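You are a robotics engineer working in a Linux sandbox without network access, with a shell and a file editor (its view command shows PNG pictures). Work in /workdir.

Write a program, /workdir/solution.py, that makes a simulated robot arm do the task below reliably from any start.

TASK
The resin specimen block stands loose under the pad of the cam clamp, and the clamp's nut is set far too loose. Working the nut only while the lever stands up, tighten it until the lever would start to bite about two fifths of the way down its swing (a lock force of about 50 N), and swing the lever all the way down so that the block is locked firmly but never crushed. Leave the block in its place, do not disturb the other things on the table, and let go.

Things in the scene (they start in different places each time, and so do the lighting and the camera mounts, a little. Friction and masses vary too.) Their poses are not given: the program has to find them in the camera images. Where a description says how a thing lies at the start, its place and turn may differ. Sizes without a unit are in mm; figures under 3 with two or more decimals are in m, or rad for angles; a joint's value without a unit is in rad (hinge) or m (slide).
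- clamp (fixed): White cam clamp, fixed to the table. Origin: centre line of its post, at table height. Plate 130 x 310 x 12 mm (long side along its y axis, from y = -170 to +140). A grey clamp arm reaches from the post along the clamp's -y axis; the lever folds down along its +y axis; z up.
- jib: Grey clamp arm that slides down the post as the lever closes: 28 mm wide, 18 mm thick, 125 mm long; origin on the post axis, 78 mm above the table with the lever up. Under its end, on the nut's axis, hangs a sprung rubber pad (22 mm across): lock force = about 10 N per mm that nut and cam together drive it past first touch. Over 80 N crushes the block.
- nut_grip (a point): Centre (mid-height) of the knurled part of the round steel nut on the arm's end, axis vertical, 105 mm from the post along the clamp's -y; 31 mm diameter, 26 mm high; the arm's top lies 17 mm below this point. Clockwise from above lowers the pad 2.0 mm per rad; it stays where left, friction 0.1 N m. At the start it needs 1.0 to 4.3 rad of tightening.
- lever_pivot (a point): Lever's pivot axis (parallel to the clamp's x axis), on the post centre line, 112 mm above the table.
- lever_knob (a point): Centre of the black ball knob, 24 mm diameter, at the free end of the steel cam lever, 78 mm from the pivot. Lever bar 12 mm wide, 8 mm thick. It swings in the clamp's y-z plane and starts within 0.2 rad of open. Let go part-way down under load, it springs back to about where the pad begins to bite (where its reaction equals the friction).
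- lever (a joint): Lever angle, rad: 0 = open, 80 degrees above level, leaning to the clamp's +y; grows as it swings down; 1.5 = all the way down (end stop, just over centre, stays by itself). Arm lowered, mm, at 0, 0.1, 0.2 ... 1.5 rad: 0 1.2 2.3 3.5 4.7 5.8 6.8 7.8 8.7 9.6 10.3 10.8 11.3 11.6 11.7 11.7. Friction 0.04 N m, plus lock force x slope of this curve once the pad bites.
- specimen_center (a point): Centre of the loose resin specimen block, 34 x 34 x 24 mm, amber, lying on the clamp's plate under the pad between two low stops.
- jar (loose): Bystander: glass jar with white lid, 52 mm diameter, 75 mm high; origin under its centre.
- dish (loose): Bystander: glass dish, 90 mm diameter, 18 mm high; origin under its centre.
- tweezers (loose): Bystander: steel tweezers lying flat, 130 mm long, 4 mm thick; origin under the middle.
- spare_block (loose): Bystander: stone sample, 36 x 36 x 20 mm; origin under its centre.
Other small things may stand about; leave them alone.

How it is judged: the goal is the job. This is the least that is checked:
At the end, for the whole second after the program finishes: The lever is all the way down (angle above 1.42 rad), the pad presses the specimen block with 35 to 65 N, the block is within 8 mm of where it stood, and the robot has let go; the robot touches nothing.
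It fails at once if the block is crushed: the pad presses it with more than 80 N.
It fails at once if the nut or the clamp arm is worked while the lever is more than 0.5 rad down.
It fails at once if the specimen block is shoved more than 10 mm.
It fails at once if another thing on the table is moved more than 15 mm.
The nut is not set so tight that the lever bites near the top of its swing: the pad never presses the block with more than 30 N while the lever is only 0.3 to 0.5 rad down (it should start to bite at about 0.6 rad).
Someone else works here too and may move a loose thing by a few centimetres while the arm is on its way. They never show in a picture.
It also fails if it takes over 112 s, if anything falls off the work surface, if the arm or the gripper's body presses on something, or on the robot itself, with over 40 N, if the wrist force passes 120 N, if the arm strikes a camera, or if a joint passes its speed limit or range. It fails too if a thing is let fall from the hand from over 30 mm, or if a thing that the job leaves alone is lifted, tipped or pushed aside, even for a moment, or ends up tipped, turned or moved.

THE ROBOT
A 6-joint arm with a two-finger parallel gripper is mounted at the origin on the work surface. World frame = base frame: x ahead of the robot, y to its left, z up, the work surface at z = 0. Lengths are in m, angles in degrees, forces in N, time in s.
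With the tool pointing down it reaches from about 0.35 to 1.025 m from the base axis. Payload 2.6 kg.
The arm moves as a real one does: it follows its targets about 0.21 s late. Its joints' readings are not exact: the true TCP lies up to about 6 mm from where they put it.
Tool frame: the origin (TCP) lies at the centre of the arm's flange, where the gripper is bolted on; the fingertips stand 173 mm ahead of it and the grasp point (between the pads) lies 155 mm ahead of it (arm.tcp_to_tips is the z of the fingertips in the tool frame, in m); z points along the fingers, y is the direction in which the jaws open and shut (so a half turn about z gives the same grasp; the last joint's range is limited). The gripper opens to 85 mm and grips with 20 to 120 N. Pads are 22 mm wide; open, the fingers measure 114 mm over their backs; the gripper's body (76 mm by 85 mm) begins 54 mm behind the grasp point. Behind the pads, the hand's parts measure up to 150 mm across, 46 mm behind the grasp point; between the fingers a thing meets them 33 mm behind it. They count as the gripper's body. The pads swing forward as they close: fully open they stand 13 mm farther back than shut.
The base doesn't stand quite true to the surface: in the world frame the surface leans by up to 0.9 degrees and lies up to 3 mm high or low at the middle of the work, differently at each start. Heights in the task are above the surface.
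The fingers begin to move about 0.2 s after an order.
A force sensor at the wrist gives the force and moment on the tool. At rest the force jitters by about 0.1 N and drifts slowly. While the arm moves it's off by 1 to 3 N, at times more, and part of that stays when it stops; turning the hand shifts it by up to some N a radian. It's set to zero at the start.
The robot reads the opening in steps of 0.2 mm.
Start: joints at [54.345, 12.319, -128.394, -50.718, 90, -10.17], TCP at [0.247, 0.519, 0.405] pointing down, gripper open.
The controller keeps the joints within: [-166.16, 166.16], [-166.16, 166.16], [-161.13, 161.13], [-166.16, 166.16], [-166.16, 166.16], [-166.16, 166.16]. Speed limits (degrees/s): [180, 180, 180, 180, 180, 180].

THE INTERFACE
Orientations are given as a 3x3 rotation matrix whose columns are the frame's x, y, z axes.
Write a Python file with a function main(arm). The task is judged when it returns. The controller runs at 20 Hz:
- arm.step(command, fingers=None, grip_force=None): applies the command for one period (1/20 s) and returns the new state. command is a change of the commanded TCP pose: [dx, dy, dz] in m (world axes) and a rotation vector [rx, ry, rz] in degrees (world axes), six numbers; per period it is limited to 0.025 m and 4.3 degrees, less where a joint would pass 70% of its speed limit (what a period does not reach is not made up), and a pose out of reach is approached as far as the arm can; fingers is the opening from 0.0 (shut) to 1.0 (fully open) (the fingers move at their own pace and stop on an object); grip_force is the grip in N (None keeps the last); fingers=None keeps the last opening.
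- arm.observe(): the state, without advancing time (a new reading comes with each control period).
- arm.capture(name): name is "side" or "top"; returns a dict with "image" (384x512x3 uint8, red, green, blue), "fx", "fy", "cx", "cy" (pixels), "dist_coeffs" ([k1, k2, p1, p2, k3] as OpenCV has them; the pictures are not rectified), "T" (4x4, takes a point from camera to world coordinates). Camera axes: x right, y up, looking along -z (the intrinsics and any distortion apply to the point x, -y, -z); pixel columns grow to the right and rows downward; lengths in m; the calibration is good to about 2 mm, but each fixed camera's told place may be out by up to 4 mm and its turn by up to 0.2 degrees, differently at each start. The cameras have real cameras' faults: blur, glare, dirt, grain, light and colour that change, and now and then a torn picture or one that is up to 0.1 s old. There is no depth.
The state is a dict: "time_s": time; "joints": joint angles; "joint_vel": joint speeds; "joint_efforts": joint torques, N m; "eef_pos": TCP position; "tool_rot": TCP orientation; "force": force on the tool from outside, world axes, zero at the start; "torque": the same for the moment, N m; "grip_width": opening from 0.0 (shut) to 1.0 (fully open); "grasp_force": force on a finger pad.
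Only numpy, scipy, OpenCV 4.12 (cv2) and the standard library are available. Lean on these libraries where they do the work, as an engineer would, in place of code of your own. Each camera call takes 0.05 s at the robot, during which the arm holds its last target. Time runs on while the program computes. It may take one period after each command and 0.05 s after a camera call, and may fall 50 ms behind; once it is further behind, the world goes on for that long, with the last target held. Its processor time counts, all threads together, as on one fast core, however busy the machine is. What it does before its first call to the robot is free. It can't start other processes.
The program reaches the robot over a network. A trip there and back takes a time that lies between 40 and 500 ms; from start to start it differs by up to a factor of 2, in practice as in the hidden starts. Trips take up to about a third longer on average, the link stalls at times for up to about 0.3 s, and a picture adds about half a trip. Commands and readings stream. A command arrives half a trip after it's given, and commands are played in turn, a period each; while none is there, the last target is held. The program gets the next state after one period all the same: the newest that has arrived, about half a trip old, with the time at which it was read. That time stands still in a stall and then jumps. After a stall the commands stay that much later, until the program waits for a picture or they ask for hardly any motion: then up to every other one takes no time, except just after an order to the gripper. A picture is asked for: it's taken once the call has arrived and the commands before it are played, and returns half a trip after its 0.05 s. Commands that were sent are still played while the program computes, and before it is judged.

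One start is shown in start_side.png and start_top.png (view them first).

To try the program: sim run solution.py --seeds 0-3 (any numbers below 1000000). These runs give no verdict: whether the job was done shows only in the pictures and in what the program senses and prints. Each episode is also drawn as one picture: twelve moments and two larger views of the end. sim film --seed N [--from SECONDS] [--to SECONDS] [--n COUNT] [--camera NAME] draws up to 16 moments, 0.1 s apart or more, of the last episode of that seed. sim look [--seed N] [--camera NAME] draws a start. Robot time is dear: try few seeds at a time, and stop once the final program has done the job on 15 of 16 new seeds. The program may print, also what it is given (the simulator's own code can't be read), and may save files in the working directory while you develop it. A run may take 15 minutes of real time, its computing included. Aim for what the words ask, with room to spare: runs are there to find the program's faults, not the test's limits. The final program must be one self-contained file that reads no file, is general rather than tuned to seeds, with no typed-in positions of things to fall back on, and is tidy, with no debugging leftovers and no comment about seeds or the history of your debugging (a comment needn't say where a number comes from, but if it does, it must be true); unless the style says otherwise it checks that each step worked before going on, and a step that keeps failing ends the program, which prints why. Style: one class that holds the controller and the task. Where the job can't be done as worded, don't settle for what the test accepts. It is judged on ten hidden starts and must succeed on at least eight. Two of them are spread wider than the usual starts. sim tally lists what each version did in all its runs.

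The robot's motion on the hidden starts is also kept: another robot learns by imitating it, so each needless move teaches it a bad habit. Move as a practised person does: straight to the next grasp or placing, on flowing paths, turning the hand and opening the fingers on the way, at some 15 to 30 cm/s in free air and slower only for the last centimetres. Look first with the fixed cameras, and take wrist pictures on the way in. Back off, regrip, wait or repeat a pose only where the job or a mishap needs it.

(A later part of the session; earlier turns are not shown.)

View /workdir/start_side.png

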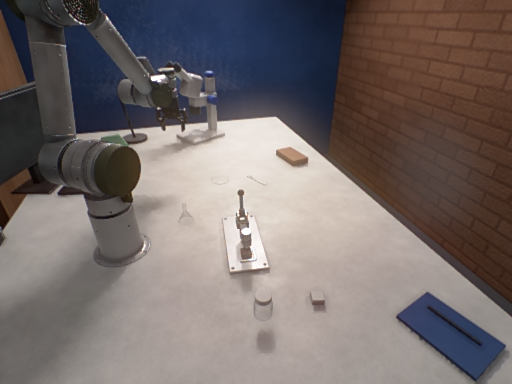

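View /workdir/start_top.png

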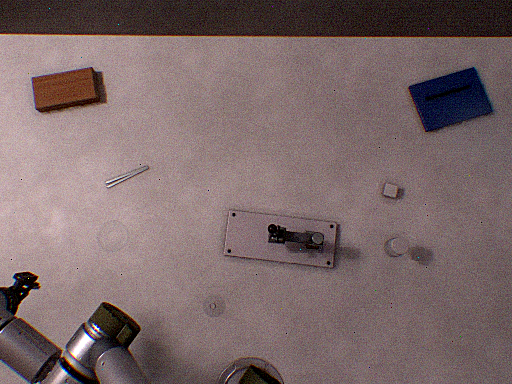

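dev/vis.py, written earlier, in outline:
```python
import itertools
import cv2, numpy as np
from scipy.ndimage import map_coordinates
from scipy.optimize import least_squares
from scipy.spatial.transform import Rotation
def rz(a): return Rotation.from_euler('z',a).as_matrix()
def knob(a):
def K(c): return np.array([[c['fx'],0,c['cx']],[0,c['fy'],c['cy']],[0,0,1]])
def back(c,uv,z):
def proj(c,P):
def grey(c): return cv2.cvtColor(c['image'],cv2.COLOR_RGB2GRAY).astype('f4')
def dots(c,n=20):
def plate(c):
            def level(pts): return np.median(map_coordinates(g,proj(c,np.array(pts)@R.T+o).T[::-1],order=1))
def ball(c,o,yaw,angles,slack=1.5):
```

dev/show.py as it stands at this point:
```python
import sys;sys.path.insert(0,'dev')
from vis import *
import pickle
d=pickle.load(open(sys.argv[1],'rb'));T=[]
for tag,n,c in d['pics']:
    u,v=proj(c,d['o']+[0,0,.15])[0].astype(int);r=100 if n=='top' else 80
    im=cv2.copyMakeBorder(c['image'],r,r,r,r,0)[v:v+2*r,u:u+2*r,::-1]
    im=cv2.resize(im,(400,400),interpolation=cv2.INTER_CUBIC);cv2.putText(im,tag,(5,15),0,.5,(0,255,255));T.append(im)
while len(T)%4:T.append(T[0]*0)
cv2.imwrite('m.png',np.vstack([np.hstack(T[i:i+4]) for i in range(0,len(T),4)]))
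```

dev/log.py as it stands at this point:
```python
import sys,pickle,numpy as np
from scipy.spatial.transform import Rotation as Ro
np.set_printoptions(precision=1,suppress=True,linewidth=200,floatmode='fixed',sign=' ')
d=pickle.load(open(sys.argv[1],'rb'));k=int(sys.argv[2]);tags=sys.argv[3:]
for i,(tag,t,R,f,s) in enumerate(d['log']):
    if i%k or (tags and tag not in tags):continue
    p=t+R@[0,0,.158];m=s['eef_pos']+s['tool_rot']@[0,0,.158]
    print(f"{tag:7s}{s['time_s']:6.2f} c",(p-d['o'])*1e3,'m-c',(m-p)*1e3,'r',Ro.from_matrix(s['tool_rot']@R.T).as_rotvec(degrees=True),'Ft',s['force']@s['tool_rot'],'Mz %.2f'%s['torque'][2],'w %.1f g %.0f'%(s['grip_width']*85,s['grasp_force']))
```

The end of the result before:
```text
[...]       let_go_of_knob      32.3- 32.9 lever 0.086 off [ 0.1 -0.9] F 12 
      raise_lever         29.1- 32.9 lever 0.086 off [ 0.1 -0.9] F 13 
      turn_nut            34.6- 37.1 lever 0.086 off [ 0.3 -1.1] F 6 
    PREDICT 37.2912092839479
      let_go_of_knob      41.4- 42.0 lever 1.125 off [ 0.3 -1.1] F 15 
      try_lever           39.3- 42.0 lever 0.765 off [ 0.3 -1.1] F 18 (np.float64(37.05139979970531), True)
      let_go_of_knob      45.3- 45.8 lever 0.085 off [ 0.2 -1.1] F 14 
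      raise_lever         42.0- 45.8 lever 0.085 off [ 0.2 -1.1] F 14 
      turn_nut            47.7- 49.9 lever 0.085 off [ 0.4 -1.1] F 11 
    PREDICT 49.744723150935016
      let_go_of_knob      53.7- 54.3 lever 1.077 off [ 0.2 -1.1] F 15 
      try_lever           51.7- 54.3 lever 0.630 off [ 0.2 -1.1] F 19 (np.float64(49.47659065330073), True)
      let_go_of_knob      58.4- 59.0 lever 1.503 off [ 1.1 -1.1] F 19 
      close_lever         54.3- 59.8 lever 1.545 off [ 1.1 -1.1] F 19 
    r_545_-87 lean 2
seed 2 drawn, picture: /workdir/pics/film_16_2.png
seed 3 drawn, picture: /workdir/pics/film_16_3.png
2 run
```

```bash
cd /workdir; cat > dev/show.py <<'E'
import sys;sys.path.insert(0,'dev')
from vis import *
import pickle
T=[]
for f in sys.argv[1:]:
  d=pickle.load(open(f,'rb'));last=None
  for i,(tag,n,c) in enumerate(d['pics']):
    if i%2==0 and n=='top':continue
    u,v=proj(c,d['o']+rz(d['yaw'])@[0,.05,.15])[0].astype(int);r=50 if n=='top' else 40
    im=cv2.copyMakeBorder(c['image'],r,r,r,r,0)[v:v+2*r,u:u+2*r,::-1]
    im=cv2.resize(im,(400,400),interpolation=cv2.INTER_CUBIC);im=(255*np.clip(im/np.percentile(im,97),0,1)**.7).astype('u1');cv2.putText(im,'%d %s'%(i,tag),(5,15),0,.5,(0,0,255))
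    for p in proj(c,knob([0,.5,1,1.5])@rz(d['yaw']).T+d['o']): cv2.circle(im,tuple(((p-[u-r,v-r]+.5)*200/r).astype(int)),2,(0,255,0),-1)
    T.append(im)
while len(T)%4:T.append(T[0]*0)
cv2.imwrite('m.png',np.vstack([np.hstack(T[i:i+4]) for i in range(0,len(T),4)]))
E
python3 dev/show.py data/r_416_-111.pkl data/r_545_-87.pkl; sed -i 's/\.158/.160/g' dev/log.py; python3 dev/log.py data/r_416_-111.pkl 3 | awk '$2>9 && $2<17.5 || $2>41 && $2<48.5'
```

View /workdir/m.png

```text
go_to_r  9.14 c [-19.9 -97.9 161.5] m-c [ -3.4 -10.7 -51.1] r [ 5.6 -1.4  0.0] Ft [ 0.1  3.3  1.9] Mz 0.01 w 63.9 g 0
go_to_r  9.28 c [-17.5 -84.0 183.6] m-c [ -5.2 -24.9 -60.6] r [11.0 -3.6 -0.2] Ft [ 0.8  3.2  1.3] Mz -0.00 w 63.9 g 0
go_to_r  9.44 c [-13.7 -64.8 196.3] m-c [ -7.5 -39.7 -50.3] r [14.7 -5.0 -0.1] Ft [ 0.2  2.8  0.6] Mz -0.00 w 63.9 g 0
go_to_r  9.59 c [ -8.3 -39.6 198.0] m-c [-10.1 -54.1 -28.9] r [17.2 -5.9  0.2] Ft [ 0.7  3.3  0.9] Mz -0.00 w 63.9 g 0
go_to_r  9.74 c [ -2.9 -14.4 197.1] m-c [-12.9 -62.8 -10.6] r [18.3 -6.1  0.5] Ft [ 0.2  2.7  0.5] Mz -0.01 w 63.9 g 0
go_to_r  9.89 c [   0.9    3.0  194.5] m-c [-13.5 -58.0  -1.4] r [15.7 -4.8  0.4] Ft [-0.3  3.3  0.7] Mz 0.01 w 63.9 g 0
go_to_r 10.04 c [   2.7   11.5  190.2] m-c [-10.3 -41.9   4.4] r [ 9.5 -2.6 -0.0] Ft [-1.2  3.6 -0.6] Mz 0.01 w 63.9 g 0
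go_to_r 10.18 c [   3.5   15.4  187.5] m-c [ -6.3 -25.4   6.9] r [ 4.3 -1.1 -0.2] Ft [-1.2  3.7  0.8] Mz 0.01 w 63.9 g 0
go_to_r 10.35 c [   3.7   16.0  187.1] m-c [ -2.4 -11.0   6.1] r [ 1.3 -0.6 -0.3] Ft [-1.4  3.5  0.3] Mz 0.01 w 63.9 g 0
try_lev 10.49 c [   3.7   16.0  187.1] m-c [-1.0 -4.7  2.8] r [ 0.5 -0.3 -0.2] Ft [-1.2  3.7  0.7] Mz 0.02 w 63.9 g 0
try_lev 10.64 c [   3.7   16.0  187.1] m-c [-0.2 -1.6  0.6] r [ 0.2 -0.1 -0.2] Ft [-1.3  3.3  0.5] Mz -0.00 w 63.9 g 0
try_lev 10.79 c [   3.7   16.0  187.1] m-c [ 0.1 -0.5 -0.1] r [ 0.1 -0.0 -0.1] Ft [-1.0  3.4  0.5] Mz 0.01 w 57.0 g 0
try_lev 10.95 c [   3.7   16.0  187.1] m-c [ 0.3 -0.1 -0.2] r [ 0.0 -0.0 -0.0] Ft [-0.9  3.3  0.5] Mz 0.02 w 33.5 g 0
try_lev 11.09 c [   3.7   16.0  187.1] m-c [ 0.2  0.2 -0.2] r [ 0.0 -0.0  0.0] Ft [-0.3  7.6 -3.8] Mz -0.48 w 22.3 g 23
try_lev 11.24 c [   4.1   17.3  186.6] m-c [-0.2 -1.1  0.3] r [-0.0  0.0  0.0] Ft [-0.1  6.5 -2.0] Mz -0.36 w 22.3 g 23
try_lev 11.40 c [   5.7   24.6  183.6] m-c [-1.8 -8.4  3.3] r [-0.0  0.0  0.0] Ft [-0.1  6.6 -2.5] Mz -0.39 w 22.3 g 23
try_lev 11.54 c [   8.1   35.8  177.6] m-c [ -4.0 -19.0   9.0] r [-0.0  0.0  0.0] Ft [ 1.2  9.5 -4.7] Mz -0.72 w 22.3 g 23
try_lev 11.70 c [  10.4   46.2  169.5] m-c [ -5.4 -25.3  15.3] r [-0.1  0.0 -0.0] Ft [ 0.7  8.3 -1.9] Mz -0.58 w 22.3 g 23
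try_lev 11.84 c [  12.4   55.1  159.6] m-c [ -5.7 -26.7  21.1] r [-0.3  0.1 -0.0] Ft [ 0.9  5.4  4.4] Mz -0.31 w 22.3 g 22
try_lev 12.00 c [  13.9   62.2  148.4] m-c [ -5.0 -23.3  24.7] r [-0.3  0.2 -0.0] Ft [  1.4   1.5  12.0] Mz 0.23 w 22.3 g 22
try_lev 12.14 c [  14.9   66.7  138.7] m-c [ -4.2 -19.5  26.3] r [-0.4  0.3 -0.0] Ft [ 2.4 -1.0 12.0] Mz 0.53 w 22.3 g 22
try_lev 12.29 c [  15.2   68.1  135.0] m-c [ -2.8 -13.3  19.7] r [-0.6  0.4 -0.0] Ft [ 4.6 -1.6 12.0] Mz 0.61 w 22.3 g 22
let_go_ 12.44 c [  15.3   68.2  134.8] m-c [-1.6 -8.0  9.6] r [-0.7  0.5 -0.0] Ft [ 6.6 -1.2 11.1] Mz 0.60 w 22.3 g 22
let_go_ 12.59 c [  15.3   68.2  134.8] m-c [-0.9 -5.3  2.8] r [-0.8  0.5 -0.0] Ft [ 9.3 -1.2 11.5] Mz 0.68 w 22.3 g 22
let_go_ 12.74 c [  15.3   68.2  134.8] m-c [-0.7 -4.6  0.5] r [-0.9  0.5 -0.0] Ft [10.4 -0.4 11.5] Mz 0.57 w 22.3 g 21
let_go_ 12.90 c [  15.3   68.2  134.8] m-c [-0.3 -0.2 -1.4] r [-0.1  0.4 -0.0] Ft [-1.0  3.9  0.8] Mz -0.02 w 38.0 g 0
raise_l 13.69 c [  15.3   68.2  134.8] m-c [ 1.4  0.3 -0.3] r [-0.0 -0.1  0.0] Ft [-0.9  3.3  0.4] Mz 0.02 w 84.9 g 0
raise_l 13.84 c [  15.2   68.0  135.5] m-c [ 0.6  0.6 -1.4] r [ 0.0  0.0  0.0] Ft [-1.1  3.4  0.5] Mz 0.01 w 84.9 g 0
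raise_l 13.99 c [  15.1   67.7  136.5] m-c [ 0.5  0.9 -2.4] r [ 0.0  0.0  0.0] Ft [-1.2  3.3  0.4] Mz -0.00 w 83.6 g 0
raise_l 14.14 c [  15.1   67.6  136.6] m-c [ 0.4  1.0 -2.6] r [ 0.0  0.0  0.0] Ft [-1.2  3.3  0.4] Mz 0.00 w 64.6 g 0
raise_l 14.29 c [  15.1   67.6  136.6] m-c [ 1.0  0.9 -1.0] r [-0.0 -0.2  0.0] Ft [-1.3  3.4  0.7] Mz 0.02 w 63.9 g 0
raise_l 14.44 c [  15.1   67.6  136.6] m-c [ 1.4  0.9  0.1] r [-0.0 -0.3  0.0] Ft [-0.9  3.2  0.1] Mz 0.02 w 63.9 g 0
raise_l 14.59 c [  15.1   67.6  136.6] m-c [ 0.9  0.9 -0.1] r [-0.0 -0.2 -0.0] Ft [-1.3  3.4  0.3] Mz -0.00 w 49.7 g 0
raise_l 14.74 c [  15.1   67.6  136.6] m-c [ 0.6  0.5 -0.2] r [-0.0 -0.1 -0.1] Ft [-1.1  3.4  0.3] Mz 0.01 w 27.2 g 0
raise_l 14.89 c [  15.4   67.5  136.7] m-c [ 0.5  0.5 -0.2] r [ 0.0 -0.1 -0.0] Ft [-2.3  3.1 -1.5] Mz 0.07 w 22.3 g 23
raise_l 15.04 c [  15.3   66.3  139.6] m-c [ 0.6  1.7 -3.1] r [ 0.0 -0.1 -0.0] Ft [-2.4  2.7 -2.6] Mz 0.09 w 22.3 g 23
raise_l 15.19 c [  14.5   61.9  148.9] m-c [  1.4   6.2 -12.4] r [ 0.1 -0.1 -0.0] Ft [-3.0  2.4 -3.3] Mz 0.10 w 22.3 g 23
raise_l 15.35 c [  13.0   54.7  160.0] m-c [  2.8  13.0 -22.2] r [ 0.1 -0.0 -0.0] Ft [-5.8  1.2 -4.6] Mz 0.26 w 22.3 g 23
raise_l 15.49 c [  11.0   45.7  169.8] m-c [  4.4  20.2 -26.7] r [ 0.3 -0.0  0.0] Ft [-7.8  3.2 -7.8] Mz 0.04 w 22.3 g 24
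raise_l 15.64 c [   8.8   35.2  177.8] m-c [  5.7  26.4 -25.4] r [ 0.5 -0.1  0.0] Ft [ -9.8   6.5 -10.8] Mz -0.41 w 22.3 g 24
raise_l 15.79 c [   6.4   23.9  183.8] m-c [  6.7  31.0 -21.3] r [ 0.8 -0.2  0.1] Ft [ -9.1  10.0 -15.8] Mz -0.83 w 22.3 g 24
raise_l 15.94 c [   4.7   16.1  186.9] m-c [  6.5  29.9 -15.1] r [ 0.8 -0.2  0.1] Ft [ -8.1  16.3 -25.1] Mz -1.63 w 22.3 g 25
raise_l 16.09 c [   4.4   14.3  187.5] m-c [ 4.4 20.7 -7.9] r [ 0.6 -0.1  0.3] Ft [ -3.0  21.6 -35.1] Mz -2.12 w 22.3 g 27
let_go_ 16.23 c [   4.4   14.3  187.5] m-c [ 2.1 10.1 -2.6] r [ 0.2 -0.0  0.3] Ft [  4.0  23.3 -34.1] Mz -2.29 w 22.3 g 27
let_go_ 16.39 c [   4.4   14.3  187.5] m-c [ 0.5  3.5 -0.2] r [ 0.0  0.0  0.2] Ft [  5.2  21.0 -27.4] Mz -1.94 w 22.3 g 27
let_go_ 16.54 c [   4.4   14.3  187.5] m-c [ 0.0  1.7  0.3] r [ 0.0  0.1  0.2] Ft [  5.1  17.6 -19.8] Mz -1.61 w 22.8 g 16
let_go_ 16.70 c [   4.4   14.3  187.5] m-c [-0.7  0.5 -0.5] r [ 0.1  0.2 -0.0] Ft [-0.8  3.0 -0.7] Mz 0.04 w 45.3 g 0
return_ 16.84 c [   4.2   13.4  187.6] m-c [-0.0  1.0 -0.1] r [-0.2  0.1 -0.1] Ft [-0.5  3.1  0.1] Mz 0.04 w 63.8 g 0
return_ 16.99 c [   1.9    2.7  188.9] m-c [ 2.5 11.6 -1.1] r [-2.8  0.9 -0.3] Ft [-0.8  3.1  0.3] Mz 0.02 w 63.9 g 0
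return_ 17.14 c [ -3.1 -20.6 191.8] m-c [ 8.1 34.3 -3.3] r [-8.3  2.6 -0.6] Ft [-1.9  3.6  0.4] Mz -0.02 w 63.9 g 0
return_ 17.30 c [ -8.8 -46.7 195.1] m-c [13.1 53.9 -5.3] r [-13.1   4.1  -0.8] Ft [-2.0  3.6 -0.1] Mz 0.00 w 63.9 g 0
return_ 17.45 c [-13.5 -68.6 196.7] m-c [13.7 58.9 -6.1] r [-14.6   4.2  -2.5] Ft [-2.1  3.1  0.5] Mz 0.01 w 63.9 g 0
go_to_r 41.03 c [ -2.2 -11.5 197.1] m-c [-16.7 -60.0  -5.5] r [18.0 -3.5  4.7] Ft [ 0.5  4.1  0.7] Mz -0.00 w 63.9 g 0
go_to_r 41.18 c [   1.1    3.7  194.0] m-c [-15.9 -55.8   1.3] r [14.8 -3.7  1.6] Ft [-0.7  4.0  0.4] Mz 0.01 w 63.9 g 0
go_to_r 41.33 c [   2.6   11.0  189.7] m-c [-12.1 -39.4   6.4] r [ 8.4 -2.0  0.4] Ft [-1.7  3.3  0.0] Mz -0.01 w 63.9 g 0
go_to_r 41.48 c [   3.3   14.0  187.6] m-c [ -7.8 -22.3   7.4] r [ 3.3 -0.6  0.0] Ft [-2.2  3.0  0.4] Mz 0.02 w 63.9 g 0
go_to_r 41.63 c [   3.4   14.3  187.4] m-c [ -5.0 -10.3   4.7] r [ 1.1 -0.1 -0.0] Ft [-1.4  2.9  0.7] Mz 0.01 w 63.9 g 0
try_lev 41.78 c [   3.4   14.3  187.4] m-c [-2.4 -4.1  1.7] r [ 0.3 -0.0 -0.1] Ft [-1.5  3.6  0.6] Mz 0.00 w 63.9 g 0
try_lev 41.93 c [   3.4   14.3  187.4] m-c [-0.8 -1.4  0.1] r [ 0.1  0.0 -0.1] Ft [-1.4  3.6  0.2] Mz 0.00 w 63.9 g 0
try_lev 42.08 c [   3.4   14.3  187.4] m-c [-0.1 -0.5 -0.2] r [ 0.0  0.0 -0.0] Ft [-1.0  3.5  0.5] Mz 0.02 w 58.2 g 0
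try_lev 42.23 c [   3.4   14.3  187.4] m-c [ 0.2 -0.1 -0.3] r [ 0.0  0.0 -0.0] Ft [-1.1  3.6  0.4] Mz 0.01 w 35.9 g 0
try_lev 42.39 c [   3.4   14.3  187.4] m-c [ 0.1  0.2 -0.2] r [-0.0  0.0  0.0] Ft [-0.1  8.4 -4.2] Mz -0.54 w 21.6 g 22
try_lev 42.53 c [   3.7   15.7  186.9] m-c [-0.2 -1.1  0.2] r [-0.0  0.0  0.0] Ft [ 0.3  8.0 -3.8] Mz -0.52 w 21.6 g 22
try_lev 42.68 c [   5.3   22.9  184.1] m-c [-1.8 -8.4  3.1] r [-0.0  0.0  0.0] Ft [ 0.4  8.4 -3.8] Mz -0.54 w 21.6 g 22
try_lev 42.83 c [   7.8   34.2  178.2] m-c [ -4.1 -19.2   8.8] r [-0.0  0.0  0.0] Ft [ 0.8  9.6 -3.9] Mz -0.67 w 21.6 g 22
try_lev 42.98 c [  10.1   44.8  170.3] m-c [ -5.6 -26.2  15.1] r [-0.1  0.1 -0.0] Ft [ 0.5  8.1 -1.2] Mz -0.52 w 21.6 g 22
try_lev 43.13 c [  12.0   53.8  160.6] m-c [ -6.0 -27.6  20.8] r [-0.3  0.1 -0.0] Ft [ 0.3  3.9  7.0] Mz -0.12 w 21.6 g 22
try_lev 43.28 c [  13.5   61.1  149.5] m-c [ -5.5 -25.3  25.3] r [-0.4  0.2 -0.1] Ft [ 1.3 -0.3 15.0] Mz 0.44 w 21.6 g 20
try_lev 43.44 c [  14.7   66.3  138.2] m-c [ -4.5 -21.3  27.8] r [-0.6  0.3 -0.1] Ft [ 2.9 -2.6 15.7] Mz 0.74 w 21.5 g 20
try_lev 43.58 c [  15.2   68.4  131.9] m-c [ -3.4 -16.5  24.8] r [-0.8  0.5 -0.0] Ft [ 8.0 -2.8 15.7] Mz 0.76 w 21.5 g 21
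try_lev 43.74 c [  15.3   68.7  131.0] m-c [ -2.1 -10.8  14.3] r [-1.0  0.5 -0.0] Ft [10.9 -1.2 15.2] Mz 0.65 w 21.5 g 21
let_go_ 43.88 c [  15.3   68.7  131.0] m-c [-1.3 -7.9  6.0] r [-1.1  0.5 -0.0] Ft [13.9 -1.2 15.4] Mz 0.69 w 21.5 g 22
let_go_ 44.03 c [  15.3   68.7  131.0] m-c [-1.0 -6.7  1.9] r [-1.2  0.6 -0.0] Ft [15.3 -1.1 16.1] Mz 0.75 w 21.5 g 22
let_go_ 44.19 c [  15.3   68.7  131.0] m-c [-0.2 -1.4 -1.0] r [-0.2  0.4 -0.0] Ft [-2.3  2.9 -1.3] Mz 0.03 w 28.5 g 0
raise_l 44.99 c [  15.3   68.7  131.0] m-c [ 1.5  0.3 -0.2] r [-0.0 -0.1  0.0] Ft [-1.1  3.4  0.4] Mz 0.01 w 84.9 g 0
raise_l 45.13 c [  15.3   68.6  131.4] m-c [ 0.7  0.4 -0.9] r [-0.0  0.0  0.0] Ft [-1.3  3.4  0.3] Mz 0.02 w 84.9 g 0
raise_l 45.29 c [  15.3   68.3  132.5] m-c [ 0.5  0.7 -2.1] r [-0.0  0.0  0.0] Ft [-1.4  3.5  0.4] Mz 0.02 w 84.9 g 0
raise_l 45.43 c [  15.2   68.2  132.9] m-c [ 0.4  0.8 -2.6] r [-0.0  0.1  0.0] Ft [-1.2  3.6  0.4] Mz 0.02 w 70.7 g 0
raise_l 45.58 c [  15.2   68.2  132.9] m-c [ 0.6  0.8 -1.9] r [-0.0 -0.0  0.0] Ft [-1.2  3.6  0.7] Mz 0.01 w 63.9 g 0
raise_l 45.73 c [  15.2   68.2  132.9] m-c [ 1.4  0.8 -0.2] r [-0.0 -0.3  0.0] Ft [-0.9  3.2  0.6] Mz 0.02 w 63.9 g 0
raise_l 45.89 c [  15.2   68.2  132.9] m-c [ 0.9  0.8 -0.1] r [-0.0 -0.1  0.0] Ft [-1.2  3.2  0.8] Mz 0.01 w 55.8 g 0
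raise_l 46.03 c [  15.2   68.2  132.9] m-c [ 0.6  0.7 -0.2] r [-0.0 -0.1  0.0] Ft [-1.1  3.5  0.5] Mz 0.02 w 34.6 g 0
raise_l 46.19 c [  15.4   68.1  132.9] m-c [ 0.9  0.5  0.2] r [-0.0 -0.2 -0.0] Ft [-1.3  2.0 -0.2] Mz 0.15 w 22.1 g 23
raise_l 46.33 c [  15.7   67.6  134.3] m-c [ 0.6  1.0 -1.3] r [ 0.0 -0.2 -0.0] Ft [-2.7  1.5 -2.1] Mz 0.24 w 22.1 g 23
raise_l 46.49 c [  15.2   64.7  141.7] m-c [ 1.0  3.9 -8.7] r [ 0.0 -0.1 -0.0] Ft [-3.3  0.8 -3.8] Mz 0.32 w 22.1 g 23
raise_l 46.63 c [  14.0   58.8  153.2] m-c [  2.1   9.8 -19.9] r [ 0.1 -0.1 -0.0] Ft [-5.5 -1.2 -3.7] Mz 0.54 w 22.1 g 23
raise_l 46.78 c [  12.3   50.9  163.9] m-c [  3.6  16.9 -26.8] r [ 0.3 -0.1 -0.0] Ft [-8.4 -1.0 -7.0] Mz 0.55 w 22.1 g 24
raise_l 46.94 c [  10.3   41.3  173.0] m-c [  5.2  23.7 -26.8] r [ 0.6 -0.1  0.0] Ft [-11.7   3.5 -12.3] Mz -0.19 w 22.1 g 24
raise_l 47.08 c [   8.0   30.3  180.4] m-c [  6.5  29.8 -24.3] r [ 0.8 -0.2  0.1] Ft [-10.9  10.0 -19.2] Mz -0.92 w 22.1 g 25
raise_l 47.23 c [   5.7   19.6  185.4] m-c [  7.3  33.6 -19.5] r [ 1.1 -0.3  0.1] Ft [-13.3  15.8 -27.0] Mz -1.61 w 22.1 g 25
raise_l 47.38 c [   4.6   14.3  187.3] m-c [  6.6  30.4 -13.3] r [ 1.2 -0.4  0.2] Ft [-10.1  22.4 -37.7] Mz -2.32 w 22.1 g 25
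raise_l 47.53 c [   4.5   13.7  187.5] m-c [ 3.7 17.9 -5.9] r [ 0.7 -0.2  0.3] Ft [ -0.6  26.5 -42.6] Mz -2.71 w 22.1 g 22
let_go_ 47.68 c [   4.5   13.7  187.5] m-c [ 1.3  7.9 -1.6] r [ 0.3 -0.1  0.3] Ft [  3.6  25.7 -36.0] Mz -2.47 w 22.1 g 20
let_go_ 47.84 c [   4.5   13.7  187.5] m-c [ 0.4  3.5  0.0] r [ 0.2 -0.0  0.2] Ft [  5.7  25.5 -32.9] Mz -2.43 w 22.1 g 19
let_go_ 47.99 c [   4.5   13.7  187.5] m-c [-1.4  1.3 -2.0] r [ 0.3  0.3 -0.1] Ft [-1.9  3.0  3.2] Mz -0.01 w 30.4 g 0
return_ 48.13 c [   4.5   13.7  187.5] m-c [-1.4  0.7 -1.5] r [ 0.2  0.3 -0.1] Ft [-1.2  3.5  1.8] Mz 0.01 w 51.4 g 0
return_ 48.29 c [   3.9   10.9  187.8] m-c [-0.0  3.2 -0.7] r [-0.6  0.3 -0.1] Ft [-1.9  3.8  0.7] Mz -0.01 w 63.9 g 0
return_ 48.43 c [  0.6  -4.7 189.8] m-c [ 3.8 18.5 -2.0] r [-4.4  1.4 -0.4] Ft [-1.5  3.5  0.8] Mz -0.00 w 63.9 g 0
```

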